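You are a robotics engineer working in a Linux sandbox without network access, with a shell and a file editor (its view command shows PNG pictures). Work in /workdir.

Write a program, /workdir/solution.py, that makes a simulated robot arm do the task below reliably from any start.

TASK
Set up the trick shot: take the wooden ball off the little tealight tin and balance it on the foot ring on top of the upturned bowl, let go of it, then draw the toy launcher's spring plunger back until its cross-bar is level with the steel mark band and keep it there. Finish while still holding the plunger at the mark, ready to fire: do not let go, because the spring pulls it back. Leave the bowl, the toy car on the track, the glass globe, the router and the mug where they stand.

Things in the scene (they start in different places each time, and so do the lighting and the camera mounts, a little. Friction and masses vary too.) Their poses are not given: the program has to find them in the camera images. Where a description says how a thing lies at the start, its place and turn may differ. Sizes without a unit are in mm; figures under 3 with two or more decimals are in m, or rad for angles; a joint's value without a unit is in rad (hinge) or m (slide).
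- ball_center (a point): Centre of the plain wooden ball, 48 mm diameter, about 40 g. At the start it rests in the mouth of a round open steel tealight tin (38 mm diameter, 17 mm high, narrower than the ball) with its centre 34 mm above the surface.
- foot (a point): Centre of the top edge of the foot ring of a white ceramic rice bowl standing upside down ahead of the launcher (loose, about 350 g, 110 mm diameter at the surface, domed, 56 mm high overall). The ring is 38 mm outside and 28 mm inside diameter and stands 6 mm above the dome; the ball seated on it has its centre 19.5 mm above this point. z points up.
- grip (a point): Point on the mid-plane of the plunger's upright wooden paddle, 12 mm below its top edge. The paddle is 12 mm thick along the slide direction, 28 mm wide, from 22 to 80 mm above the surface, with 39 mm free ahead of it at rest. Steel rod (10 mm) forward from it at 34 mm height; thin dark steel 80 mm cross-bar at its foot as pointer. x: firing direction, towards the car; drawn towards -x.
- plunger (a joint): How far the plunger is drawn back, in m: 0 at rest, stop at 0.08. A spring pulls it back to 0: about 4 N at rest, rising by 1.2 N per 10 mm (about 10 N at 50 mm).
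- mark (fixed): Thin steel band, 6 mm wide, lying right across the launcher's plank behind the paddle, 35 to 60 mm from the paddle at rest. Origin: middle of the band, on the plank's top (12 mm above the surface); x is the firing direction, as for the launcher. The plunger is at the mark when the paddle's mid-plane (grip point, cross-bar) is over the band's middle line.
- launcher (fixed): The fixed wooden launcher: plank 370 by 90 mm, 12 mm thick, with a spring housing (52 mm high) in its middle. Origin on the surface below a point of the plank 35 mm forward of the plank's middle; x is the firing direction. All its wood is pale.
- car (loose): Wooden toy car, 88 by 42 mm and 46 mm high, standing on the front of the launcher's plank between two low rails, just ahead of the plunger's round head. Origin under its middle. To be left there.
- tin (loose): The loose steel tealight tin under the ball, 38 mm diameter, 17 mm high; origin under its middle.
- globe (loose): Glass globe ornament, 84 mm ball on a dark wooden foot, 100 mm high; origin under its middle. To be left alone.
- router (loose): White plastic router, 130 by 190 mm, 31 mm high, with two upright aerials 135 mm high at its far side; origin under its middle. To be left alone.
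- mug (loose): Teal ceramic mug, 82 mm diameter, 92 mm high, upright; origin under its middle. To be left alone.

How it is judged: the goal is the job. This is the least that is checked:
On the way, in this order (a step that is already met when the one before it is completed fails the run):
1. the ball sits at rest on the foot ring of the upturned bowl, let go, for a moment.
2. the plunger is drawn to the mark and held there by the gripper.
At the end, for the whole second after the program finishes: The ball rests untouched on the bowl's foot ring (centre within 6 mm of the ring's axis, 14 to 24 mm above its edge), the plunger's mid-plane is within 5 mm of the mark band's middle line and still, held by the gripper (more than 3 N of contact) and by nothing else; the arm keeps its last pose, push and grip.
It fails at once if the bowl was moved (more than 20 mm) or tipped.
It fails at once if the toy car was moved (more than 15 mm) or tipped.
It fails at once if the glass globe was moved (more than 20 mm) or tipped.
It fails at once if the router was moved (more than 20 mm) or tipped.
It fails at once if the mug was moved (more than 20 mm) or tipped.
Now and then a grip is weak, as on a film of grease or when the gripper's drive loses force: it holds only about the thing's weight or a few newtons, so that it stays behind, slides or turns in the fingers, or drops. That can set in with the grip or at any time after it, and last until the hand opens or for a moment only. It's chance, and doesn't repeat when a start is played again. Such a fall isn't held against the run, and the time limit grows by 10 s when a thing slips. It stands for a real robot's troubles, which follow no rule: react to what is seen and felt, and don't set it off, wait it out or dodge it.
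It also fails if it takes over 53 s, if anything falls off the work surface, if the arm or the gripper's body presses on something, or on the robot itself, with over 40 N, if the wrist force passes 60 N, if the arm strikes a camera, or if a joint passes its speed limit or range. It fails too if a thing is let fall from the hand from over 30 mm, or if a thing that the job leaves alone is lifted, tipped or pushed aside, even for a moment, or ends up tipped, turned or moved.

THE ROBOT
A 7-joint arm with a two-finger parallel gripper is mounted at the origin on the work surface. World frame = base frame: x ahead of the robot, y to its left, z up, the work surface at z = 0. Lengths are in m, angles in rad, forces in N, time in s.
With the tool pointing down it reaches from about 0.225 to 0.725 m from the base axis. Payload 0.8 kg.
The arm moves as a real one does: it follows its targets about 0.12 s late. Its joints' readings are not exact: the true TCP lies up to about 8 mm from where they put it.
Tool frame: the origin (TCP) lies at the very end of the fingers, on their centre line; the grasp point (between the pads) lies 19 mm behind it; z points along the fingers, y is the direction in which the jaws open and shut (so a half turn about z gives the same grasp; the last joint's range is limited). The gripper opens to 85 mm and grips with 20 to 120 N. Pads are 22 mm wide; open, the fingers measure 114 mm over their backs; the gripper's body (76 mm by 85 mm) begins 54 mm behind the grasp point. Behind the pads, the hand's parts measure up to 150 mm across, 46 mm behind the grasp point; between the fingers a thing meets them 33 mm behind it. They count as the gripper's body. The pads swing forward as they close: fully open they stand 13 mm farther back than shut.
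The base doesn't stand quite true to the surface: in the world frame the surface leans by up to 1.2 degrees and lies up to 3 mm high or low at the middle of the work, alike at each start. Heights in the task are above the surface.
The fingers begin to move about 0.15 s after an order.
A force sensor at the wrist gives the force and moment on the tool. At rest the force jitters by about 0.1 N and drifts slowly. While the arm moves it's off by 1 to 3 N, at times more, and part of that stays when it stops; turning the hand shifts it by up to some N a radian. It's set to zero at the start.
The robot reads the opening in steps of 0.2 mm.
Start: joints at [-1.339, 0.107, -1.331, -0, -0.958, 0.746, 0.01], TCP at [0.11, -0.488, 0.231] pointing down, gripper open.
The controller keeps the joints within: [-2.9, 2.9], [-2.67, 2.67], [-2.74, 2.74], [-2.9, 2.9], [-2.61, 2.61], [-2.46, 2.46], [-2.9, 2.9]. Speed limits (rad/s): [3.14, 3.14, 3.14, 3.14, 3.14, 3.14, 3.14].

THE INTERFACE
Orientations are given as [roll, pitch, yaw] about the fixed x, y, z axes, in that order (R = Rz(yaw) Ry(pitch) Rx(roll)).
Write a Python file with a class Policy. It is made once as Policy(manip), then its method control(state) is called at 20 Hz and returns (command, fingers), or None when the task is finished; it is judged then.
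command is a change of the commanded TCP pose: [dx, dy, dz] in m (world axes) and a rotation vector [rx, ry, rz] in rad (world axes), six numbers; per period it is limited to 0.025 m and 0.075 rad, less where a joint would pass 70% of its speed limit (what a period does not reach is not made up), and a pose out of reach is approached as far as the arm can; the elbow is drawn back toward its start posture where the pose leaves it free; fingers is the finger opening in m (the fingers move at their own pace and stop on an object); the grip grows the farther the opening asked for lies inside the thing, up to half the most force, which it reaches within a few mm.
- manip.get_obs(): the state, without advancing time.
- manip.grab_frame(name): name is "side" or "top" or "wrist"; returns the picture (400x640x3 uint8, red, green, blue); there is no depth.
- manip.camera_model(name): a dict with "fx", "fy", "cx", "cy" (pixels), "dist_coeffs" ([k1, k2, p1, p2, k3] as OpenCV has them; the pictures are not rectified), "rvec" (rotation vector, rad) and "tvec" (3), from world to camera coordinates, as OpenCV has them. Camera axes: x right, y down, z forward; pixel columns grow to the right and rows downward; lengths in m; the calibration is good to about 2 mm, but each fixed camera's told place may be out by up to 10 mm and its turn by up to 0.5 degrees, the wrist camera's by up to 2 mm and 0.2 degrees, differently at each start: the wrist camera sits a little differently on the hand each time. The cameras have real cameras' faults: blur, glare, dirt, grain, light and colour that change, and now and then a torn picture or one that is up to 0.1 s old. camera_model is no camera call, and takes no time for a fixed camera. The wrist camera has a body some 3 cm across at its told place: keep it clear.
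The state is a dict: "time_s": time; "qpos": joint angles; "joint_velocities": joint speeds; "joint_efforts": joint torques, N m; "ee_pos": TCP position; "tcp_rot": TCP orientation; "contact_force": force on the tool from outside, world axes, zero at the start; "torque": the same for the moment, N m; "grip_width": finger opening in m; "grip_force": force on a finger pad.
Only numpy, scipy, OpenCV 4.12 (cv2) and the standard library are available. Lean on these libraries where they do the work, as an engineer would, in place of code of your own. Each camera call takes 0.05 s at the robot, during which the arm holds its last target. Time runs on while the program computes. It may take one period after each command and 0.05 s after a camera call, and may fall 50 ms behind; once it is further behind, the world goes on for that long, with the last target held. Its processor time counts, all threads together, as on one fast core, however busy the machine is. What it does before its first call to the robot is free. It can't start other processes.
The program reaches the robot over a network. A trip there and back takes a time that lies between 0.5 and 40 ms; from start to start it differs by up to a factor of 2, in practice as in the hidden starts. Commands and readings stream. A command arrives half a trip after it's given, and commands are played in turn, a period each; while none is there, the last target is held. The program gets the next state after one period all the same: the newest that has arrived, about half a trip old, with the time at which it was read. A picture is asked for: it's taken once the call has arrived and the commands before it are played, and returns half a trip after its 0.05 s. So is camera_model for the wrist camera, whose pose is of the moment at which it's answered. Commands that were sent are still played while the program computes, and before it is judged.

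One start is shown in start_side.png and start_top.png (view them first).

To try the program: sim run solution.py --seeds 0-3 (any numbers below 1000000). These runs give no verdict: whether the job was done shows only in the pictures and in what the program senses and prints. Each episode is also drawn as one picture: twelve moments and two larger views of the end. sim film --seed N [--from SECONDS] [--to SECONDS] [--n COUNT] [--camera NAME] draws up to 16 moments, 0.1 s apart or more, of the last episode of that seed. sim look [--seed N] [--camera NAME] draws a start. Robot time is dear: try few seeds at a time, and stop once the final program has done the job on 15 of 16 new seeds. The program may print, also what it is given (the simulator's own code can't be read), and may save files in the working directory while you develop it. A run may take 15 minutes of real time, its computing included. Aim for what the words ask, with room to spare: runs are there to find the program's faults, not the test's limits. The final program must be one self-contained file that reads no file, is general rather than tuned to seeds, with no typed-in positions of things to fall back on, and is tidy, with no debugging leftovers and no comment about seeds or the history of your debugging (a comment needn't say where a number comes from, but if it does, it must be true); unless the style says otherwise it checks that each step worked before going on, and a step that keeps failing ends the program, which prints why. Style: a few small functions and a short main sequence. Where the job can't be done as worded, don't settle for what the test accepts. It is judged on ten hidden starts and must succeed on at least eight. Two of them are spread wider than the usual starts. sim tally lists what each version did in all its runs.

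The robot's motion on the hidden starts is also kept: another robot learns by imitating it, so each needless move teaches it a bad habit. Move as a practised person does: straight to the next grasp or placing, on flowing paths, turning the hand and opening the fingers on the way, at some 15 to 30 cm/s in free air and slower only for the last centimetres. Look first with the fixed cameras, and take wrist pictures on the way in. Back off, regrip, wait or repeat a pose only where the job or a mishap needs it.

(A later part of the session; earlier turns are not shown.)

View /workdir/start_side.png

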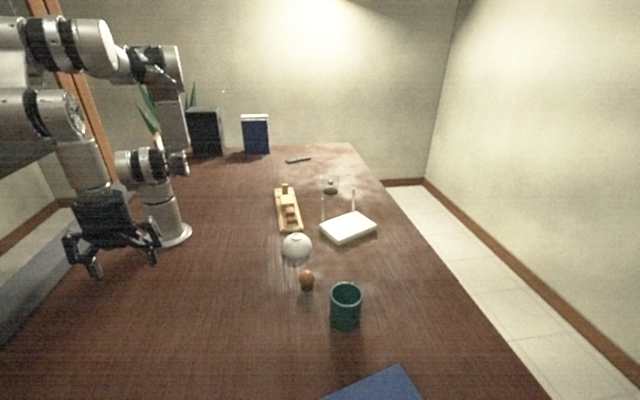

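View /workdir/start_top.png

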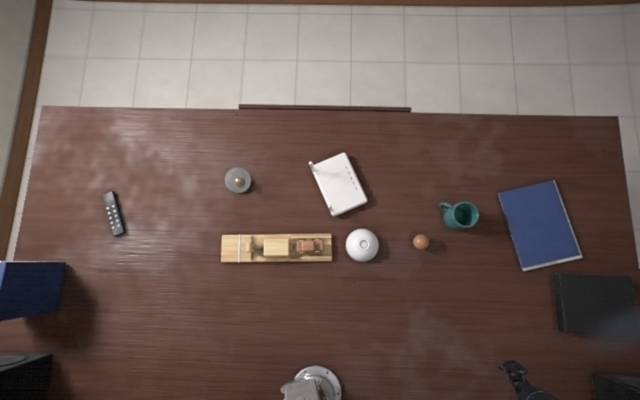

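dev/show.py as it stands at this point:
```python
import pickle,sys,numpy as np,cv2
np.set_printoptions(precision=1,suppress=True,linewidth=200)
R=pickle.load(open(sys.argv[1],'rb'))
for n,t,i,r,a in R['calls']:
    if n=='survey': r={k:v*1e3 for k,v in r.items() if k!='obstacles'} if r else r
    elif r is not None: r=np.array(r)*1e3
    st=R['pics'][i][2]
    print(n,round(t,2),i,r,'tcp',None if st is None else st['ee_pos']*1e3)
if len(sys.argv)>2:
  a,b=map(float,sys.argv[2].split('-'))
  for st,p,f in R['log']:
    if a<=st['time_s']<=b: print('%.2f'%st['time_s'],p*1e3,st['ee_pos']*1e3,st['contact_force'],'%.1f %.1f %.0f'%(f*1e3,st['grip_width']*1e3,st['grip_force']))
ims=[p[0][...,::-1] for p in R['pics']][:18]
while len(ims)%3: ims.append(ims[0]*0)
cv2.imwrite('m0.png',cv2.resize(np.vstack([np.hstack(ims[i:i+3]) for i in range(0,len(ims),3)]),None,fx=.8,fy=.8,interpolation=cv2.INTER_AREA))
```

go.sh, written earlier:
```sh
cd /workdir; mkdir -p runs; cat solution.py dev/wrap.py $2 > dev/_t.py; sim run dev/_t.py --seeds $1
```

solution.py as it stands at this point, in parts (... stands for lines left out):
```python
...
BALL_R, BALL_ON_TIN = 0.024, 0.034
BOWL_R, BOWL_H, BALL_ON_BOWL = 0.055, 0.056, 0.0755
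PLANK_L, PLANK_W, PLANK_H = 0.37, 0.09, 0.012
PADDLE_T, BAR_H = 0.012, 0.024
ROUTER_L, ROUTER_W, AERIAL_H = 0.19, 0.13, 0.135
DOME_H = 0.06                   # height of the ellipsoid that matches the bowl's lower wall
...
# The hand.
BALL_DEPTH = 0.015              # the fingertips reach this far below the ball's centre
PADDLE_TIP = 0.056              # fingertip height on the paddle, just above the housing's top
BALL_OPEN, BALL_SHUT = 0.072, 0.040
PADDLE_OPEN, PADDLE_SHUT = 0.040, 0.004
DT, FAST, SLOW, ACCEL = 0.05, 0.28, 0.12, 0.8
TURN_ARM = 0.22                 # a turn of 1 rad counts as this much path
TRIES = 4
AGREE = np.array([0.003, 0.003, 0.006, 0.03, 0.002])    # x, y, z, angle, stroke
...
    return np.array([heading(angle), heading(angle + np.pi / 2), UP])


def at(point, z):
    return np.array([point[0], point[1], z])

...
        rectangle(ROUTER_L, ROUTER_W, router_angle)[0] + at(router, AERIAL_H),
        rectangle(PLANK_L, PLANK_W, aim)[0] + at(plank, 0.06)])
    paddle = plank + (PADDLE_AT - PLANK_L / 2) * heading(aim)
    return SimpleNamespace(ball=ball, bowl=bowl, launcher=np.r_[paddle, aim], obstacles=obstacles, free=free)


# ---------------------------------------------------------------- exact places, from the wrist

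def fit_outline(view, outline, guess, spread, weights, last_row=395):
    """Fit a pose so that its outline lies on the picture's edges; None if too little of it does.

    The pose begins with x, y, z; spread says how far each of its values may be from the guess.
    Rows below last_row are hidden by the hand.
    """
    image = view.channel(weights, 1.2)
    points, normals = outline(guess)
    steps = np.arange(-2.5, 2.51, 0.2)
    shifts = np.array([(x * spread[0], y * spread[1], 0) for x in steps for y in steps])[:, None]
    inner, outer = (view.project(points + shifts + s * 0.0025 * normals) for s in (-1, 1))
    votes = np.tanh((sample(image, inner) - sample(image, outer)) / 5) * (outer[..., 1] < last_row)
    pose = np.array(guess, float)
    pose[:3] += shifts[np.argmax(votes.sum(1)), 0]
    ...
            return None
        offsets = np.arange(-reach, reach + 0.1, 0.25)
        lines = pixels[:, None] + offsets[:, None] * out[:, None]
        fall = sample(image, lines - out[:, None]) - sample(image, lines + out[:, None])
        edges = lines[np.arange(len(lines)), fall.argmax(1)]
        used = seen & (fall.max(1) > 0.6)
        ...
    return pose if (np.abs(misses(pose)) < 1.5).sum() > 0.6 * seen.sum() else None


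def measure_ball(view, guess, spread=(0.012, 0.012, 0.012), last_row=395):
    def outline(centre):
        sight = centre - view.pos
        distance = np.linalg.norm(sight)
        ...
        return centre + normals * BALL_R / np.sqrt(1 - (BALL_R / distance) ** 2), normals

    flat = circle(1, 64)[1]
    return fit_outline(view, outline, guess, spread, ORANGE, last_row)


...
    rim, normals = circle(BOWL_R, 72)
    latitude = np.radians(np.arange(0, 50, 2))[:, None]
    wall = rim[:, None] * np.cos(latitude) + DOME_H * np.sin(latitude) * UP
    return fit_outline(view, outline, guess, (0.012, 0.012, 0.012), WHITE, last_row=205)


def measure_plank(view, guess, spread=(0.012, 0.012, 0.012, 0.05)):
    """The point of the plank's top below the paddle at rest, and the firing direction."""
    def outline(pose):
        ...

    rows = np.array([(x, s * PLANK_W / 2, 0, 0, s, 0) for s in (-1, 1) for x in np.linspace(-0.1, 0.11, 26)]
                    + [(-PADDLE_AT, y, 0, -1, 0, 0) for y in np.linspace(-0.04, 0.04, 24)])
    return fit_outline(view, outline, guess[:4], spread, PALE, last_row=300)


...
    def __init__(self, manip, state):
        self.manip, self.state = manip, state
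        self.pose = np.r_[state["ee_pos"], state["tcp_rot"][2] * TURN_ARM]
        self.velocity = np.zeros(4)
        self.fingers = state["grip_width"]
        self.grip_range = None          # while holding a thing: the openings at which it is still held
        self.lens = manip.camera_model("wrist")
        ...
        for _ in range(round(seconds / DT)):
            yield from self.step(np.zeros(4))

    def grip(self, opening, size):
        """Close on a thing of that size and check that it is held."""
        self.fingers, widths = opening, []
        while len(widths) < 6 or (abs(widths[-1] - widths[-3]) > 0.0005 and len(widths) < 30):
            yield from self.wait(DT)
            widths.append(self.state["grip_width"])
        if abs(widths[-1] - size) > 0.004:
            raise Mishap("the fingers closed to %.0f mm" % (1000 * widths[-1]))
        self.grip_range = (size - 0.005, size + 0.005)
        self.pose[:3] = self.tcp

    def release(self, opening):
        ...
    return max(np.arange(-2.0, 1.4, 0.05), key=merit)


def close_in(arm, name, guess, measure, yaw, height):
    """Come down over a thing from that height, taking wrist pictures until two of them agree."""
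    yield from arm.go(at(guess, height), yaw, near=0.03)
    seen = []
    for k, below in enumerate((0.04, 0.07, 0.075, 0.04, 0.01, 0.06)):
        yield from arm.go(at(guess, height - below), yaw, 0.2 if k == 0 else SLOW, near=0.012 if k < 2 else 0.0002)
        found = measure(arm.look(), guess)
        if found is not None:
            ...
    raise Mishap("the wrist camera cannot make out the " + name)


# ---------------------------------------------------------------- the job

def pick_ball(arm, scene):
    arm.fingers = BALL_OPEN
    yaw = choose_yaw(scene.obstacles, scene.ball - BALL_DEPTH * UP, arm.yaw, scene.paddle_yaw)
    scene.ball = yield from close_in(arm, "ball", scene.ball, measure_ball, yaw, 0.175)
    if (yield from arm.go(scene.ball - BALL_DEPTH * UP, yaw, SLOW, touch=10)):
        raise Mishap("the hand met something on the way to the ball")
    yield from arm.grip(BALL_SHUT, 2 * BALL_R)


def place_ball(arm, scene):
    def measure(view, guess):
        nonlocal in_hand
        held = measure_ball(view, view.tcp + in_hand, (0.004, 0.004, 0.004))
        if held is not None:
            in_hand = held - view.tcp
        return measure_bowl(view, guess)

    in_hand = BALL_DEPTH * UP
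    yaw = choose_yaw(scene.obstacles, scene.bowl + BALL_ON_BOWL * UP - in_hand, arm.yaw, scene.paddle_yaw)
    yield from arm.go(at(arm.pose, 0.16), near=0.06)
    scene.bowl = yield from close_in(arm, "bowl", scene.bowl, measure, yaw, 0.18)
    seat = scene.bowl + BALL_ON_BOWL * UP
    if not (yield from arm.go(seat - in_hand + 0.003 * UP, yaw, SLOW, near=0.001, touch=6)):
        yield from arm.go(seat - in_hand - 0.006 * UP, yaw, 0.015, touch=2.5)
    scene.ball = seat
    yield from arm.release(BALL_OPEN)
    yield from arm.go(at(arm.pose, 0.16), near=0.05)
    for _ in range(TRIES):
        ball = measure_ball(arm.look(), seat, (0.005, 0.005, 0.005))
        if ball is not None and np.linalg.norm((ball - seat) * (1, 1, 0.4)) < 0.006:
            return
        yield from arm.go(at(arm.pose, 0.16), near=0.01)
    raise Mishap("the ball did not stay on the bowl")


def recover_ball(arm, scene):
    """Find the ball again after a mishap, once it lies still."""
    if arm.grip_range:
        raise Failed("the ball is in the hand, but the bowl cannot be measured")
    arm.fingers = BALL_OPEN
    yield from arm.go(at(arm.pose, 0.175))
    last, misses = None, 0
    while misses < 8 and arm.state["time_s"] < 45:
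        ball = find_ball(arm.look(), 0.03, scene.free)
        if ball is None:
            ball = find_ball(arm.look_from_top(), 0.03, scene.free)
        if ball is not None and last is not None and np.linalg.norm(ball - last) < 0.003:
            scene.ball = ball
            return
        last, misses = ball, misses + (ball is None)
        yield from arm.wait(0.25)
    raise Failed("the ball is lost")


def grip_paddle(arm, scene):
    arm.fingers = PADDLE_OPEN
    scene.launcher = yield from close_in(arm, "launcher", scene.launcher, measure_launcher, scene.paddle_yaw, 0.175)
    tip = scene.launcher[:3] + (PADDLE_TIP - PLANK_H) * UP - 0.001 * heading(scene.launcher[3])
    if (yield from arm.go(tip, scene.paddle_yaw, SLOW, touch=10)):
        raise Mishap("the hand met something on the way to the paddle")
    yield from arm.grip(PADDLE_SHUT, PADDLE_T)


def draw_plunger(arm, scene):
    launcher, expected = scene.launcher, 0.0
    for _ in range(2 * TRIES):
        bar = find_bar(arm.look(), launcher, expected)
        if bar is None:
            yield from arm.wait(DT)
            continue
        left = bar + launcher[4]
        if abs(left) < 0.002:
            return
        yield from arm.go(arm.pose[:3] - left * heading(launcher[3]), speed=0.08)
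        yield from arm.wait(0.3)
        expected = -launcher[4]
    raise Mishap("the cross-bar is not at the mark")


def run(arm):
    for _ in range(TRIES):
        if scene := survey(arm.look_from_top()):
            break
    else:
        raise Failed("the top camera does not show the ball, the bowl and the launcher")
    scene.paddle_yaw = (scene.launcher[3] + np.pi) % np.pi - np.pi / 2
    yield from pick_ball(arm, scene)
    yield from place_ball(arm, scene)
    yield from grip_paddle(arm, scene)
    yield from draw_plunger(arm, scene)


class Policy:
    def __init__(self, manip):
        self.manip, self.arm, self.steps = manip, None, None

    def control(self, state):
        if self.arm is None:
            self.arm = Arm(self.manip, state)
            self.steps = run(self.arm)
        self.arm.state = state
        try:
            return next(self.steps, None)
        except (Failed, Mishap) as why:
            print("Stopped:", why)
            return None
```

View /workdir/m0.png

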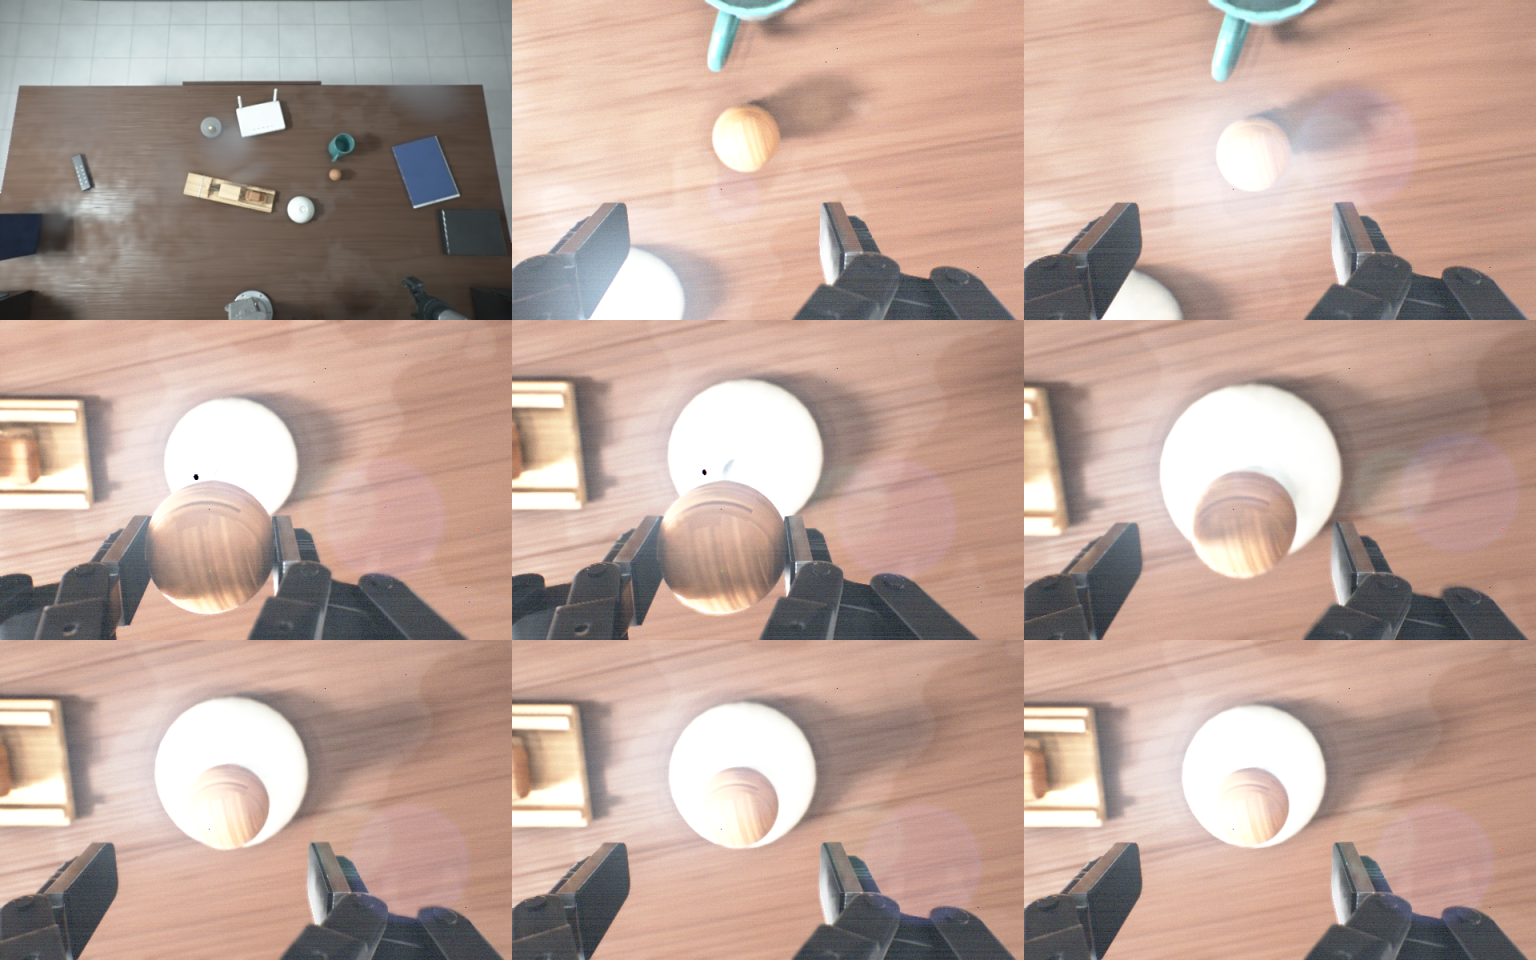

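```bash
cd /workdir; python - <<'E'
s=open('solution.py').read()
def rep(a,b):
    global s
    assert s.count(a)==1,(a,s.count(a))
    s=s.replace(a,b)
rep('''def fit_outline(view, outline, guess, spread, weights, last_row=395):''','''def fit_outline(view, outline, guess, spread, contrast, last_row=395):''')
rep('''    Rows below last_row are hidden by the hand.
    """
    image = view.channel(weights, 1.2)
''','''    contrast rates a colour step from outside to inside. Rows below last_row are hidden by the hand.
    """
    image = cv2.GaussianBlur(view.lab, (0, 0), 1.2)
''')
rep("np.tanh((sample(image, inner) - sample(image, outer)) / 5)","np.tanh(contrast(sample(image, inner) - sample(image, outer)) / 10)")
rep("fall = sample(image, lines - out[:, None]) - sample(image, lines + out[:, None])","fall = contrast(sample(image, lines - out[:, None]) - sample(image, lines + out[:, None]))")
rep('''def measure_ball(view, guess, spread=(0.012, 0.012, 0.012), last_row=395):
''','''def measure_ball(view, guess, spread=0.012):
    """Centre of the ball, which may be brighter or darker than what is behind it."""
''')
rep("guess, spread, ORANGE, last_row)","guess, np.full(3, spread),\n                       lambda step: np.linalg.norm(step * (0.6, 1, 1), axis=-1))")
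rep("(0.012, 0.012, 0.012), WHITE, last_row=205)","np.full(3, 0.012), lambda step: step @ WHITE, last_row=200)")
rep("def measure_plank(view, guess, spread=(0.012, 0.012, 0.012, 0.05)):","def measure_plank(view, guess):")
rep("guess[:4], spread, PALE, last_row=300)","guess[:4], (0.012, 0.012, 0.012, 0.05), lambda step: step @ PALE, last_row=300)")
rep("0.072, 0.040","0.072, 0.034")
rep("0.05, 0.28, 0.12, 0.8","0.05, 0.28, 0.12, 0.6")
rep('''        if abs(widths[-1] - size) > 0.004:
            raise Mishap("the fingers closed to %.0f mm" % (1000 * widths[-1]))
        self.grip_range = (size - 0.005, size + 0.005)
''','''        if not held[0] < widths[-1] < held[1]:
            raise Mishap("the fingers closed to %.0f mm" % (1000 * widths[-1]))
        self.grip_range = held
''')
rep('''    def grip(self, opening, size):
        """Close on a thing of that size and check that it is held."""''','''    def grip(self, opening, held):
        """Close on a thing, and from then on watch that the opening stays in the range held."""''')
rep("PADDLE_OPEN, PADDLE_SHUT = 0.040, 0.004\n","PADDLE_OPEN, PADDLE_SHUT = 0.040, 0.0\nBALL_HELD, PADDLE_HELD = (0.040, 0.052), (0.006, 0.015)\n")
rep("PADDLE_T, BAR_H = 0.012, 0.024","BAR_H = 0.024")
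s=s[:s.index("# ---------------------------------------------------------------- the job")]
s+='''# ---------------------------------------------------------------- the job

def is_seated(view, scene):
    seat = scene.bowl + BALL_ON_BOWL * UP
    ball = measure_ball(view, seat, 0.005)
    return ball is not None and np.linalg.norm((ball - seat) * (1, 1, 0.4)) < 0.007


def pick_ball(arm, scene):
    arm.fingers = BALL_OPEN
    yaw = choose_yaw(scene.obstacles, scene.ball - BALL_DEPTH * UP, arm.yaw, scene.paddle_yaw)
    scene.ball = yield from close_in(arm, "ball", scene.ball, measure_ball, yaw)
    if (yield from arm.go(scene.ball - BALL_DEPTH * UP, yaw, SLOW, touch=10)):
        raise Mishap("the hand met something on the way to the ball")
    yield from arm.grip(BALL_SHUT, BALL_HELD)
    yield from arm.go(arm.pose[:3] + 0.015 * UP, speed=0.06, near=0.005)
    yield from arm.go(at(arm.pose, HOVER), near=0.075)


def place_ball(arm, scene):
    def measure(view, guess):
        held = measure_ball(view, view.tcp + offsets[-1], 0.004)
        if held is not None:
            offsets.append(held - view.tcp)
        return measure_bowl(view, guess)

    offsets = [BALL_DEPTH * UP]         # from the fingertips to the ball's centre
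    yaw = choose_yaw(scene.obstacles, scene.bowl + BALL_ON_BOWL * UP - offsets[0], arm.yaw, scene.paddle_yaw)
    scene.bowl = yield from close_in(arm, "bowl", scene.bowl, measure, yaw)
    tip = scene.bowl + BALL_ON_BOWL * UP - offsets[-1]
    if not (yield from arm.go(tip + 0.005 * UP, yaw, SLOW, near=0.001, touch=6)):
        yield from arm.go(tip - 0.006 * UP, yaw, 0.018, touch=2.5)
    yield from arm.release(BALL_OPEN)
    yield from arm.go(arm.pose[:3] + 0.03 * UP, speed=SLOW, near=0.01)
    if not is_seated(arm.look(), scene):
        raise Mishap("the ball is not seen on the bowl")
    yield from arm.go(at(arm.pose, HOVER), near=0.055)


def find_ball_again(arm, scene):
    """After a mishap, see where the ball has come to rest. True if that is on the bowl."""
    if arm.grip_range:
        raise Failed("the ball is in the hand, but the bowl cannot be measured")
    arm.fingers = BALL_OPEN
    for vantage in (at(arm.pose, HOVER), arm.home):
        yield from arm.go(vantage)
        last, misses = None, 0
        while misses < 4 and arm.state["time_s"] < 50:
            yield from arm.wait(0.25)
            view = arm.look()
            if is_seated(view, scene):
                return True
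            ball = find_ball(view, 0.03, scene.free)
            if ball is None:
                ball = find_ball(arm.look_from_top(), 0.03, scene.free)
            if ball is not None and last is not None and np.linalg.norm(ball - last) < 0.003:
                scene.ball = ball
                return False
            last, misses = ball, misses + (ball is None)
    raise Failed("the ball is lost")


def reach_paddle(arm, scene):
    arm.fingers = PADDLE_OPEN
    scene.launcher = yield from close_in(arm, "launcher", scene.launcher, measure_launcher, scene.paddle_yaw)
    scene.paddle_yaw = jaws_along(scene.launcher[3])
    tip = scene.launcher[:3] + (PADDLE_TIP - PLANK_H) * UP - 0.001 * heading(scene.launcher[3])
    if (yield from arm.go(tip, scene.paddle_yaw, SLOW, touch=10)):
        raise Mishap("the hand met something on the way to the paddle")


def draw_plunger(arm, scene):
    """Grip the paddle and draw it back until the wrist camera sees the cross-bar at the band."""
    yield from arm.grip(PADDLE_SHUT, PADDLE_HELD)
    launcher, expected = scene.launcher, 0.0
    for _ in range(2 * TRIES):
        bar = find_bar(arm.look(), launcher, expected)
        yield from arm.wait(DT)
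        if bar is None:
            continue
        left = bar + launcher[4]
        if abs(left) < 0.002:
            return
        yield from arm.go(arm.pose[:3] - left * heading(launcher[3]), speed=0.08)
        yield from arm.wait(0.3)
        expected = -launcher[4]
    raise Mishap("the cross-bar is not seen at the mark")


def ease_plunger_home(arm, scene):
    """After a mishap, let the plunger back gently and open the hand for a fresh grip."""
    arm.grip_range = None
    yield from arm.go(at(scene.launcher, arm.pose[2]) - 0.001 * heading(scene.launcher[3]), speed=0.08)
    yield from arm.wait(0.1)
    yield from arm.release(PADDLE_OPEN)


def back_up(arm, scene):
    yield from arm.go(at(arm.pose, HOVER), near=0.03)


def attempt(arm, scene, steps, recover):
    """Do the steps; after a mishap recover and start over, unless that finds the work done."""
    for tries_left in reversed(range(TRIES)):
        try:
            for step in steps:
                yield from step(arm, scene)
            return
        except Mishap as why:
            if not tries_left:
                raise Failed(why)
            print("Trying again:", why)
        if (yield from recover(arm, scene)):
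            return


def run(arm):
    scene = next(filter(None, (survey(arm.look_from_top()) for _ in range(TRIES))), None)
    if scene is None:
        raise Failed("the top camera does not show the ball, the bowl and the launcher")
    yield from attempt(arm, scene, [pick_ball, place_ball], find_ball_again)
    yield from attempt(arm, scene, [reach_paddle], back_up)
    yield from attempt(arm, scene, [draw_plunger], ease_plunger_home)


class Policy:
    def __init__(self, manip):
        self.manip, self.arm, self.steps = manip, None, None

    def control(self, state):
        if self.arm is None:
            self.arm = Arm(self.manip, state)
            self.steps = run(self.arm)
        self.arm.state = state
        try:
            return next(self.steps, None)
        except Failed as why:
            print("Stopped:", why)
            return None
'''
rep("def close_in(arm, name, guess, measure, yaw, height):","def close_in(arm, name, guess, measure, yaw):")
rep("Come down over a thing from that height,","Come down over a thing,")
rep("at(guess, height), yaw","at(guess, HOVER), yaw")
rep("at(guess, height - below)","at(guess, HOVER - below)")
rep("TURN_ARM = 0.22 ","HOVER = 0.175                   # fingertip height at which a move across ends\nTURN_ARM = 0.22 ")
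rep('''        self.velocity = np.zeros(4)
''','''        self.home = self.pose[:3].copy()
        self.velocity = np.zeros(4)
''')
rep("launcher=np.r_[paddle, aim], obstacles=obstacles, free=free)","launcher=np.r_[paddle, aim], paddle_yaw=jaws_along(aim),\n                           obstacles=obstacles, free=free)")
rep('''def at(point, z):''','''def jaws_along(angle):
    """The hand's yaw at which its jaws shut along that direction."""
    return angle % np.pi - np.pi / 2


def at(point, z):''')
open('solution.py','w').write(s)
E
cat > dev/t3.py <<'E'
import sys;sys.path.insert(0,'.')
from solution import *
import pickle,glob,time
np.set_printoptions(precision=1,suppress=True,linewidth=200)
for f in sorted(glob.glob('data/e_*')):
    log,pics,r=pickle.load(open(f,'rb'))
    print([measure_ball(View(p[1],p[2]),r['ball'])*1e3 for p in pics if p[0]=='ball'])
R=pickle.load(open(sorted(glob.glob('runs/*'))[0],'rb'))
for n,t,i,r,a in R['calls']:
    if n=='measure_ball':
        v=View(*R['pics'][i][:2]);g=a[0] if i!=4 else np.array([.3895,-.1995,.143]);p=measure_ball(v,g,.012 if i<3 else .004);print(i,g*1e3,None if p is None else p*1e3)
E
python dev/t3.py;sh dev/go.sh 0; python dev/show.py $(ls runs/* | tail -1) 6.5-60
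```

View /workdir/m0.png

```text
[array([ 374.6, -372.6,   24.1]), array([ 375.3, -372.9,   25.9])]
[array([ 516.7, -387.1,   26.7]), array([ 517.2, -387.2,   28. ])]
[array([ 424.6, -343.5,   26.4]), array([ 425. , -343.8,   27.4])]
[array([ 378.6, -360.5,   25.1]), array([ 379.4, -361.3,   28.2])]
1 [ 537.9 -340.1   34. ] [ 525.9 -342.6   27.5]
2 [ 527.7 -342.5   35.3] [ 525.  -342.6   27.7]
3 [ 403.3 -205.5  186.5] [ 402.7 -205.9  181.9]
4 [ 389.5 -199.5  143. ] [ 389.2 -199.8  139.5]
5 [ 385.1 -200.6   71.2] [ 384.1 -201.6   67.4]
6 [ 385.1 -200.6   71.2] [ 383.5 -201.6   61.5]
7 [ 385.1 -200.6   71.2] None
8 [ 385.1 -200.6   71.2] [ 380.  -199.6   55.5]
seed 0: ran (15.74 s, 0.28 s of it while the program computed)
  peaks (forces smoothed over 0.04 s; joint_speed as a share of its limit): {'wrist_N': 13.48, 'joint_speed': 0.27}
  printed:
    runs/r_1799213993916.pkl
seed 0 drawn, picture: /workdir/pics/film_32_0.png
1 run
find_ball 0 0 [ 537.9 -340.1   34. ] tcp None
survey 0 0 {'ball': array([ 537.9, -340.1,   34. ]), 'bowl': array([ 396.5, -199. ,    0. ]), 'launcher': array([  489.3,   175. ,    12. , -1780.2])} tcp None
choose_yaw 0 0 -149.99999999999835 tcp None
measure_ball 2.55 1 [ 525.7 -342.7   27.8] tcp [ 532.7 -341.2  157.3]
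measure_ball 2.87 2 [ 524.9 -342.6   27.5] tcp [ 533.1 -342.9  129.6]
choose_yaw 4.93 2 -199.9999999999984 tcp [ 533.1 -342.9  129.6]
measure_ball 6.08 3 [ 399.8 -202.2  174.1] tcp [ 399.9 -202.1  165.5]
measure_bowl 6.08 3 [ 385.2 -200.3   -3.8] tcp [ 399.9 -202.1  165.5]
measure_ball 6.45 4 [ 391.5 -199.4  138.5] tcp [ 391.8 -198.9  130.2]
measure_bowl 6.45 4 [ 385.  -200.6   -4. ] tcp [ 391.8 -198.9  130.2]
measure_ball 8.22 5 [ 385.1 -202.    68.4] tcp [ 381.  -198.3   66.4]
find_bar 10.28 6 -1.127154798643948 tcp [486.  170.  157.8]
measure_launcher 10.28 6 None tcp [486.  170.  157.8]
find_bar 10.6 7 -1.7639039932672236 tcp [489.2 174.6 128.7]
measure_launcher 10.6 7 [  476.1   167.8    14.3 -1780.1    40.3] tcp [489.2 174.6 128.7]
find_bar 11.02 8 -1.8711776902777941 tcp [476.4 169.6  99.9]
measure_launcher 11.02 8 [  476.    168.     14.4 -1780.9    40.1] tcp [476.4 169.6  99.9]
find_bar 12.13 9 0.03836353420118058 tcp [475.5 169.1  58.2]
find_bar 13.2 10 -36.010066221616945 tcp [483.2 204.   58.3]
find_bar 13.77 11 -37.1717244096994 tcp [483.9 207.5  58.2]
find_bar 14.32 12 -38.560409915600545 tcp [484.5 210.1  58.3]
6.57 [ 387.3 -199.9  104.   -44. ] [ 386.7 -198.3  116.9] [-9.8 -4.  -1.6] 34.0 45.2 61
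6.62 [ 386.9 -199.9   98.   -44. ] [ 386.9 -198.8  114.5] [-9.1 -2.9 -0.1] 34.0 45.2 61
6.67 [ 386.4 -199.9   92.1  -44. ] [ 388.7 -200.   111.5] [-6.5 -3.8  0.6] 34.0 45.2 61
6.72 [ 386.  -199.9   86.1  -44. ] [ 388.8 -200.3  106.2] [-6.7 -4.4  1.3] 34.0 45.2 61
6.77 [ 385.5 -200.    80.1  -44. ] [ 386.9 -199.6   99.5] [-8.4 -3.7 -0.8] 34.0 45.2 61
6.82 [ 385.1 -200.    74.9  -44. ] [ 385.4 -199.1   92.8] [-8.3 -3.7 -0.8] 34.0 45.2 61
6.87 [ 384.8 -200.    71.   -44. ] [ 384.9 -199.1   86.6] [-8.1 -3.3  0.9] 34.0 45.2 61
6.92 [ 384.6 -200.    68.3  -44. ] [ 384.8 -199.3   81. ] [-9.3 -3.3  0.4] 34.0 45.2 61
6.97 [ 384.5 -200.    66.8  -44. ] [ 384.2 -199.2   75.7] [-8.2 -3.5 -0.4] 34.0 45.2 61
7.02 [ 384.5 -200.    65.9  -44. ] [ 383.4 -199.1   71.4] [-8.6 -3.5 -0.5] 34.0 45.2 61
7.07 [ 384.5 -200.    65.   -44. ] [ 383.  -199.    68.3] [-8.7 -3.4 -0.4] 34.0 45.2 61
7.12 [ 384.5 -200.    64.1  -44. ] [ 383.2 -199.1   66.5] [-8.6 -2.9 -0.3] 34.0 45.2 61
7.17 [ 384.5 -200.    63.2  -44. ] [ 383.6 -199.4   65.6] [-8.2 -2.8  0.4] 34.0 45.2 61
7.22 [ 384.5 -200.    62.3  -44. ] [ 384.  -199.6   64.9] [-8.3 -3.  -0.4] 34.0 45.2 61
7.27 [ 384.5 -200.    61.4  -44. ] [ 384.2 -199.7   64.1] [-8.4 -3.  -0.4] 34.0 45.2 61
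7.32 [ 384.5 -200.    60.5  -44. ] [ 384.1 -199.7   63.2] [-8.  -3.2 -0.3] 34.0 45.2 61
7.37 [ 384.5 -200.    59.6  -44. ] [ 384.  -199.6   62.2] [-8.1 -3.3 -0.3] 34.0 45.2 61
7.42 [ 384.5 -200.    58.7  -44. ] [ 383.9 -199.5   61.2] [-8.6 -3.2 -0.2] 34.0 45.2 61
7.47 [ 384.5 -200.    57.8  -44. ] [ 383.9 -199.6   60.2] [-8.4 -3.1 -0.4] 34.0 45.2 61
7.52 [ 384.5 -200.    56.9  -44. ] [ 383.8 -199.5   59.3] [-8.2 -3.3  0.8] 34.0 45.2 61
7.57 [ 384.5 -200.    56.   -44. ] [ 384.4 -200.    58.8] [-8.  -3.6  0.8] 34.0 45.2 61
7.62 [ 384.5 -200.    58.3  -44. ] [ 384.8 -200.5   58.3] [-8.4 -4.1  2.9] 34.0 45.2 62
7.67 [ 384.5 -200.    58.3  -44. ] [ 384.9 -200.8   58. ] [-8.9 -4.1  5.6] 72.0 45.2 62
7.72 [ 384.5 -200.    58.3  -44. ] [ 384.9 -200.9   58. ] [-8.7 -4.2  5.2] 72.0 45.2 62
7.77 [ 384.5 -200.    58.3  -44. ] [ 384.9 -200.9   58. ] [-8.7 -4.2  5.4] 72.0 45.2 62
7.82 [ 384.5 -200.    58.3  -44. ] [ 384.9 -200.9   58. ] [-8.7 -4.1  5.2] 72.0 45.2 62
7.87 [ 384.5 -200.    58.3  -44. ] [ 384.7 -200.3   57.3] [-7.2 -3.5  0.7] 72.0 50.0 0
7.92 [ 384.5 -200.    58.3  -44. ] [ 383.1 -199.2   56.3] [-8.6 -1.8  0. ] 72.0 57.3 0
7.97 [ 384.5 -200.    60.6  -44. ] [ 382.7 -199.5   56.4] [-8.9 -3.3 -0.1] 72.0 64.5 0
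8.02 [ 384.5 -200.    65.1  -44. ] [ 383.8 -199.8   57. ] [-7.8 -3.9  0.4] 72.0 71.0 0
8.07 [ 384.5 -200.    71.1  -44. ] [ 383.2 -199.4   56.9] [-8.1 -2.7 -0.2] 72.0 72.0 0
8.12 [ 384.5 -200.    76.9  -44. ] [ 381.2 -198.6   57.4] [-8.9 -3.2 -0.7] 72.0 72.0 0
8.17 [ 384.5 -200.    81.5  -44. ] [ 379.9 -197.8   60.5] [-9.9 -3.  -1. ] 72.0 72.0 0
8.22 [ 384.5 -200.    88.3  -44. ] [ 381.  -198.3   66.4] [-9.3 -2.4 -0.2] 72.0 72.0 0
8.33 [ 384.5 -200.    97.3  -44. ] [ 385.4 -200.6   80. ] [-7.5 -4.8  1.6] 72.0 72.0 0
8.38 [ 384.5 -200.   108.6  -44. ] [ 384.4 -200.1   82.2] [-7.9 -4.2  0. ] 72.0 72.0 0
8.43 [ 384.5 -200.   121.3  -44. ] [ 381.2 -198.5   85.6] [-10.   -3.9  -1.7] 72.0 72.0 0
8.48 [ 384.9 -198.3  132.6  -44. ] [ 380.3 -197.9   93.1] [-9.6 -3.3 -0.7] 40.0 72.0 0
8.53 [ 385.9 -194.9  142.5  -44. ] [ 381.9 -198.8  104.3] [-8.4 -2.4 -1.8] 40.0 72.0 0
8.58 [ 387.3 -189.8  151.   -44.1] [ 383.8 -199.8  117.2] [-8.1 -4.  -1. ] 40.0 72.0 0
8.63 [ 389.2 -183.1  157.9  -44.1] [ 385.2 -199.1  129.3] [-7.7 -6.4 -0.7] 40.0 72.0 0
8.68 [ 391.5 -174.8  163.4  -44.1] [ 386.1 -196.1  139.7] [-8.1 -5.  -0.5] 40.0 67.3 0
8.73 [ 394.3 -165.   167.3  -44.2] [ 387.  -191.4  148.3] [-7.4 -3.8  1.4] 40.0 60.3 0
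8.78 [ 397.5 -153.5  169.7  -44.3] [ 388.6 -184.9  155.4] [-6.4 -3.9  0.3] 40.0 52.9 0
8.83 [ 401.1 -140.6  170.5  -44.3] [ 390.8 -176.9  161.2] [-8.7 -3.6 -0.9] 40.0 45.2 0
8.88 [ 404.8 -127.1  170.7  -44.4] [ 393.4 -167.5  165.6] [-8.8 -4.1 -0.1] 40.0 40.2 0
8.93 [ 408.6 -113.6  170.9  -44.5] [ 396.6 -156.6  168.6] [-10.7  -4.    1.3] 40.0 40.0 0
8.98 [ 412.4 -100.1  171.1  -44.6] [ 400.1 -144.2  170.1] [-8.7 -4.4  1.6] 40.0 40.0 0
9.03 [416.2 -86.6 171.3 -44.6] [ 403.5 -131.   170.8] [-8.6 -4.8  2.8] 40.0 40.0 0
9.08 [419.9 -73.1 171.4 -44.7] [ 407.3 -117.7  171.3] [-9.7 -4.8  1.2] 40.0 40.0 0
9.13 [423.7 -59.7 171.6 -44.8] [ 411.  -104.2  171.4] [-7.4 -4.4  1.1] 40.0 40.0 0
9.18 [427.5 -46.2 171.8 -44.9] [414.1 -90.6 171.5] [-8.1 -4.  -0.4] 40.0 40.0 0
9.23 [431.2 -32.7 172.  -44.9] [417.5 -77.1 172.1] [-8.5 -3.1 -0.7] 40.0 40.0 0
9.28 [435.  -19.2 172.2 -45. ] [421.2 -63.6 172.6] [-7.9 -3.9 -0.2] 40.0 40.0 0
9.33 [438.8  -5.7 172.4 -45.1] [424.8 -50.1 172.7] [-7.4 -3.8 -0.9] 40.0 40.0 0
9.38 [442.6   7.7 172.6 -45.2] [428.5 -36.7 172.8] [-8.6 -4.1  1.1] 40.0 40.0 0
9.43 [446.3  21.2 172.8 -45.2] [432.2 -23.2 173. ] [-8.1 -2.3  1.4] 40.0 40.0 0
9.48 [450.1  34.7 173.  -45.3] [436.   -9.8 173.2] [-9.2 -3.6  1.3] 40.0 40.0 0
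9.53 [453.9  48.2 173.2 -45.4] [439.8   3.7 173.3] [-7.7 -3.2 -0.7] 40.0 40.0 0
9.58 [457.6  61.7 173.4 -45.4] [443.5  17.1 173.5] [-7.3 -3.4 -0.1] 40.0 40.0 0
9.63 [461.4  75.1 173.6 -45.5] [447.2  30.6 173.6] [-6.2 -4.5  0.7] 40.0 40.0 0
9.68 [465.2  88.6 173.8 -45.6] [450.9  44.  173.7] [-7.3 -3.8  0.8] 40.0 40.0 0
9.73 [468.9 102.1 174.  -45.7] [454.7  57.4 173.8] [-8.2 -3.7 -0.2] 40.0 40.0 0
9.78 [472.6 115.2 174.1 -45.7] [458.4  70.8 173.9] [-8.3 -2.9  0.1] 40.0 40.0 0
9.83 [475.9 127.  174.3 -45.8] [462.1  84.3 174. ] [-8.2 -2.7  0.3] 40.0 40.0 0
9.88 [478.8 137.4 174.5 -45.9] [465.8  97.7 174.1] [-9.  -3.7 -0.1] 40.0 40.0 0
9.93 [481.4 146.5 174.6 -45.9] [469.5 110.8 174.2] [-9.1 -1.9 -1. ] 40.0 40.0 0
9.98 [483.7 154.8 172.6 -46. ] [472.7 122.8 174.1] [-10.   -1.5  -0.9] 40.0 40.0 0
10.03 [485.7 162.  168.7 -46. ] [475.6 133.8 174.1] [-7.6 -0.7 -1.3] 40.0 40.0 0
10.08 [487.3 167.7 163.1 -46. ] [478.5 143.4 173.8] [-7.9 -2.3  0.4] 40.0 40.0 0
10.13 [488.4 171.5 156.5 -46.1] [481.4 152.2 172.6] [-7.6 -2.3 -1.1] 40.0 40.0 0
10.18 [488.8 173.2 149.9 -46.1] [483.8 159.9 169.5] [-8.2 -1.4  0.8] 40.0 40.0 0
10.23 [489.  173.9 144.5 -46.1] [485.1 165.8 164.3] [-9.8 -1.3  1. ] 40.0 40.0 0
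10.28 [489.1 174.  138.5 -46.1] [486.  170.  157.8] [-9.4 -3.3 -0.2] 40.0 40.0 0
10.40 [489.1 174.2 132.5 -46.1] [486.7 173.3 145.4] [-8.9 -2.7 -0.6] 40.0 40.0 0
10.45 [489.2 174.4 126.5 -46.1] [487.2 173.5 142.9] [-9.  -2.9 -0.2] 40.0 40.0 0
10.50 [489.2 174.6 120.5 -46.1] [489.4 174.3 140.3] [-7.6 -3.7  1.9] 40.0 40.0 0
10.55 [489.3 174.7 115.1 -46.1] [490.2 174.8 135.4] [-7.1 -3.4  1.5] 40.0 40.0 0
10.60 [487.4 173.8 110.2 -46.1] [489.2 174.6 128.7] [-7.7 -3.9  0.2] 40.0 40.0 0
10.72 [483.9 172.  106.4 -46.1] [486.7 174.2 114.9] [-8.4 -3.8  0.1] 40.0 40.0 0
10.77 [480.7 170.3 103.8 -46.1] [486.9 174.2 112.7] [-8.9 -3.7  0.3] 40.0 40.0 0
10.82 [478.5 169.1 102.  -46.1] [487.6 174.4 110.6] [-7.3 -3.9  0.9] 40.0 40.0 0
10.87 [477.1 168.3 100.8 -46.1] [484.7 173.4 107. ] [-8.6 -4.  -0. ] 40.0 40.0 0
10.92 [476.4 168.  100.2 -46.1] [480.2 171.8 103.1] [-8.  -4.  -0.8] 40.0 40.0 0
10.97 [476.2 167.8 100.  -46.1] [477.6 170.5 100.7] [-8.3 -3.1 -0.9] 40.0 40.0 0
11.02 [476.  167.8  97.6 -46.1] [476.4 169.6  99.9] [-8.3 -3.7 -0.1] 40.0 40.0 0
11.13 [476.  168.   92.9 -46.1] [476.  169.1  99.8] [-8.4 -3.5  0.1] 40.0 40.0 0
11.18 [476.  168.1  86.9 -46.1] [476.2 169.   99.5] [-8.5 -3.1  0. ] 40.0 40.0 0
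11.23 [476.1 168.3  80.9 -46.1] [476.2 168.9  98.1] [-8.5 -2.7  0.8] 40.0 40.0 0
11.28 [476.1 168.5  74.9 -46.2] [476.3 169.1  95. ] [-9.1 -3.4  1.3] 40.0 40.0 0
11.33 [476.1 168.7  69.2 -46.2] [476.7 169.2  89.6] [-8.7 -3.3  0.5] 40.0 40.0 0
11.38 [476.1 168.8  64.9 -46.2] [475.8 168.8  82.9] [-8.4 -4.  -0.1] 40.0 40.0 0
11.43 [476.1 168.9  61.7 -46.2] [474.8 168.5  76. ] [-8.2 -4.4 -1.8] 40.0 40.0 0
11.48 [476.2 169.   59.7 -46.2] [474.4 168.4  69.9] [-8.3 -3.1 -1.6] 40.0 40.0 0
11.53 [476.2 169.   58.8 -46.2] [474.4 168.3  65.1] [-8.4 -3.8 -1. ] 40.0 40.0 0
11.58 [476.2 169.   58.5 -46.2] [474.4 168.3  61.6] [-8.6 -3.1 -0.7] 40.0 40.0 0
11.63 [476.2 169.   58.5 -46.2] [474.6 168.6  59.4] [-8.4 -3.6  0.4] 0.0 40.0 0
11.68 [476.2 169.   58.5 -46.2] [474.9 168.9  58.3] [-8.3 -3.7  0.2] 0.0 40.0 0
11.73 [476.2 169.   58.5 -46.2] [475.2 169.1  58. ] [-7.8 -3.6  0. ] 0.0 40.0 0
11.78 [476.2 169.   58.5 -46.2] [475.6 169.3  58.1] [-8.  -3.6  0.1] 0.0 40.0 0
11.83 [476.2 169.   58.5 -46.2] [475.8 169.5  58.3] [-8.2 -3.4  0. ] 0.0 35.4 0
11.88 [476.2 169.   58.5 -46.2] [475.8 169.6  58.2] [-8.2 -3.5 -0.3] 0.0 27.9 0
11.93 [476.2 169.   58.5 -46.2] [475.6 169.7  58.1] [-7.9 -3.5 -0.1] 0.0 20.5 0
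11.98 [476.2 169.   58.5 -46.2] [475.6 169.7  58.1] [-7.1 -2.7  0.3] 0.0 13.1 2
12.03 [476.2 169.   58.5 -46.2] [475.5 169.1  58.2] [-8.8 -4.5  2. ] 0.0 10.7 63
12.08 [476.2 169.   58.5 -46.2] [475.5 169.1  58.2] [-8.4 -5.3  3.4] 0.0 10.7 63
12.13 [475.5 169.1  58.2 -46.2] [475.5 169.1  58.2] [-8.7 -4.6  2.5] 0.0 10.7 63
12.25 [475.9 171.3  58.2 -46.2] [475.5 169.1  58.3] [-8.7 -4.5  2.1] 0.0 10.7 63
12.30 [476.8 175.2  58.2 -46.2] [475.5 169.1  58.2] [-8.6 -5.   2.1] 0.0 10.7 63
12.35 [477.6 179.1  58.2 -46.2] [475.5 169.1  58.2] [-8.6 -6.   4.8] 0.0 10.7 63
12.40 [478.4 183.   58.2 -46.2] [475.6 169.8  58.2] [-9.6 -8.4  6.2] 0.0 10.7 63
12.45 [479.3 186.9  58.2 -46.2] [476.2 172.6  58.2] [-10.   -8.3   8.4] 0.0 10.7 63
12.50 [480.1 190.9  58.2 -46.2] [477.  176.3  58.2] [-8.9 -7.5  7.3] 0.0 10.7 63
12.55 [480.9 194.8  58.2 -46.2] [477.8 179.8  58.2] [-9.  -8.2  8.4] 0.0 10.7 63
12.60 [481.8 198.7  58.2 -46.2] [478.6 183.2  58.2] [-8.7 -8.6  8.6] 0.0 10.7 63
12.65 [482.6 202.6  58.2 -46.2] [479.4 186.8  58.2] [-8.9 -9.6  8.6] 0.0 10.7 63
12.70 [483.2 205.5  58.2 -46.2] [480.2 190.4  58.2] [ -9.3 -11.2   8.7] 0.0 10.7 64
12.75 [483.6 207.3  58.2 -46.2] [481.  194.   58.2] [ -9.9 -11.1   9.5] 0.0 10.7 64
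12.80 [483.8 208.1  58.2 -46.2] [481.7 197.4  58.2] [ -9.5 -10.6   9.3] 0.0 10.7 64
12.85 [483.8 208.3  58.2 -46.2] [482.4 200.3  58.2] [ -9.5 -11.    9.5] 0.0 10.7 64
12.90 [483.8 208.3  58.2 -46.2] [482.8 202.3  58.3] [ -9.2 -11.2   9.3] 0.0 10.7 64
12.95 [483.8 208.3  58.2 -46.2] [483.  203.4  58.2] [ -9.1 -11.8   9.9] 0.0 10.7 64
13.00 [483.8 208.3  58.2 -46.2] [483.2 203.8  58.3] [ -9.  -11.9   9.6] 0.0 10.7 64
13.05 [483.8 208.3  58.2 -46.2] [483.2 203.9  58.3] [ -9.1 -11.8   9.6] 0.0 10.7 64
13.10 [483.8 208.3  58.2 -46.2] [483.2 204.   58.3] [ -9.1 -11.7   9.5] 0.0 10.7 64
13.15 [483.8 208.3  58.2 -46.2] [483.2 204.   58.3] [ -9.  -11.8   9.5] 0.0 10.7 64
13.20 [483.8 208.3  58.2 -46.2] [483.2 204.   58.3] [ -9.1 -11.7   9.6] 0.0 10.7 64
13.32 [484.3 210.5  58.2 -46.2] [483.2 204.   58.3] [ -9.1 -11.8   9.5] 0.0 10.7 64
13.37 [484.6 211.8  58.2 -46.2] [483.2 204.   58.3] [ -9.2 -11.7   9.3] 0.0 10.7 64
13.42 [484.7 212.2  58.2 -46.2] [483.2 204.1  58.2] [ -9.1 -12.    9.5] 0.0 10.7 64
13.47 [484.7 212.2  58.2 -46.2] [483.5 205.2  58.2] [ -9.8 -11.9  10.1] 0.0 10.7 64
13.52 [484.7 212.2  58.2 -46.2] [483.8 206.6  58.3] [ -9.5 -11.1   9.8] 0.0 10.7 64
13.57 [484.7 212.2  58.2 -46.2] [483.9 207.2  58.3] [ -9.4 -11.7   9.6] 0.0 10.7 64
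13.62 [484.7 212.2  58.2 -46.2] [483.9 207.3  58.3] [ -9.3 -12.    9.7] 0.0 10.7 64
13.67 [484.7 212.2  58.2 -46.2] [484.  207.4  58.3] [ -9.2 -12.1   9.7] 0.0 10.7 64
13.72 [484.7 212.2  58.2 -46.2] [484.  207.5  58.3] [ -9.3 -12.1   9.6] 0.0 10.7 64
13.77 [484.7 212.2  58.2 -46.2] [483.9 207.5  58.2] [ -9.3 -12.1   9.8] 0.0 10.7 64
13.88 [485.  214.   58.2 -46.2] [483.9 207.5  58.2] [ -9.3 -12.1   9.7] 0.0 10.7 64
13.93 [485.2 214.8  58.2 -46.2] [483.9 207.5  58.3] [ -9.3 -12.2   9.7] 0.0 10.7 64
13.97 [485.3 215.   58.2 -46.2] [484.  207.6  58.2] [ -9.8 -12.6  10.4] 0.0 10.7 64
14.03 [485.3 215.   58.2 -46.2] [484.2 208.5  58.3] [ -9.7 -12.6   9.8] 0.0 10.7 64
14.07 [485.3 215.   58.2 -46.2] [484.4 209.5  58.3] [ -9.  -11.8  10.3] 0.0 10.7 64
14.12 [485.3 215.   58.2 -46.2] [484.5 209.9  58.3] [ -9.3 -12.2  10. ] 0.0 10.7 64
14.18 [485.3 215.   58.2 -46.2] [484.5 210.   58.3] [ -9.4 -12.3  10. ] 0.0 10.7 64
14.22 [485.3 215.   58.2 -46.2] [484.5 210.   58.3] [ -9.3 -12.2   9.8] 0.0 10.7 64
14.28 [485.3 215.   58.2 -46.2] [484.5 210.1  58.3] [ -9.3 -12.4   9.9] 0.0 10.7 64
14.32 [485.3 215.   58.2 -46.2] [484.5 210.1  58.3] [ -9.3 -12.3   9.9] 0.0 10.7 64
14.43 [485.3 215.   58.2 -46.2] [484.5 210.1  58.3] [ -9.4 -12.5   9.8] 0.0 10.7 64
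```

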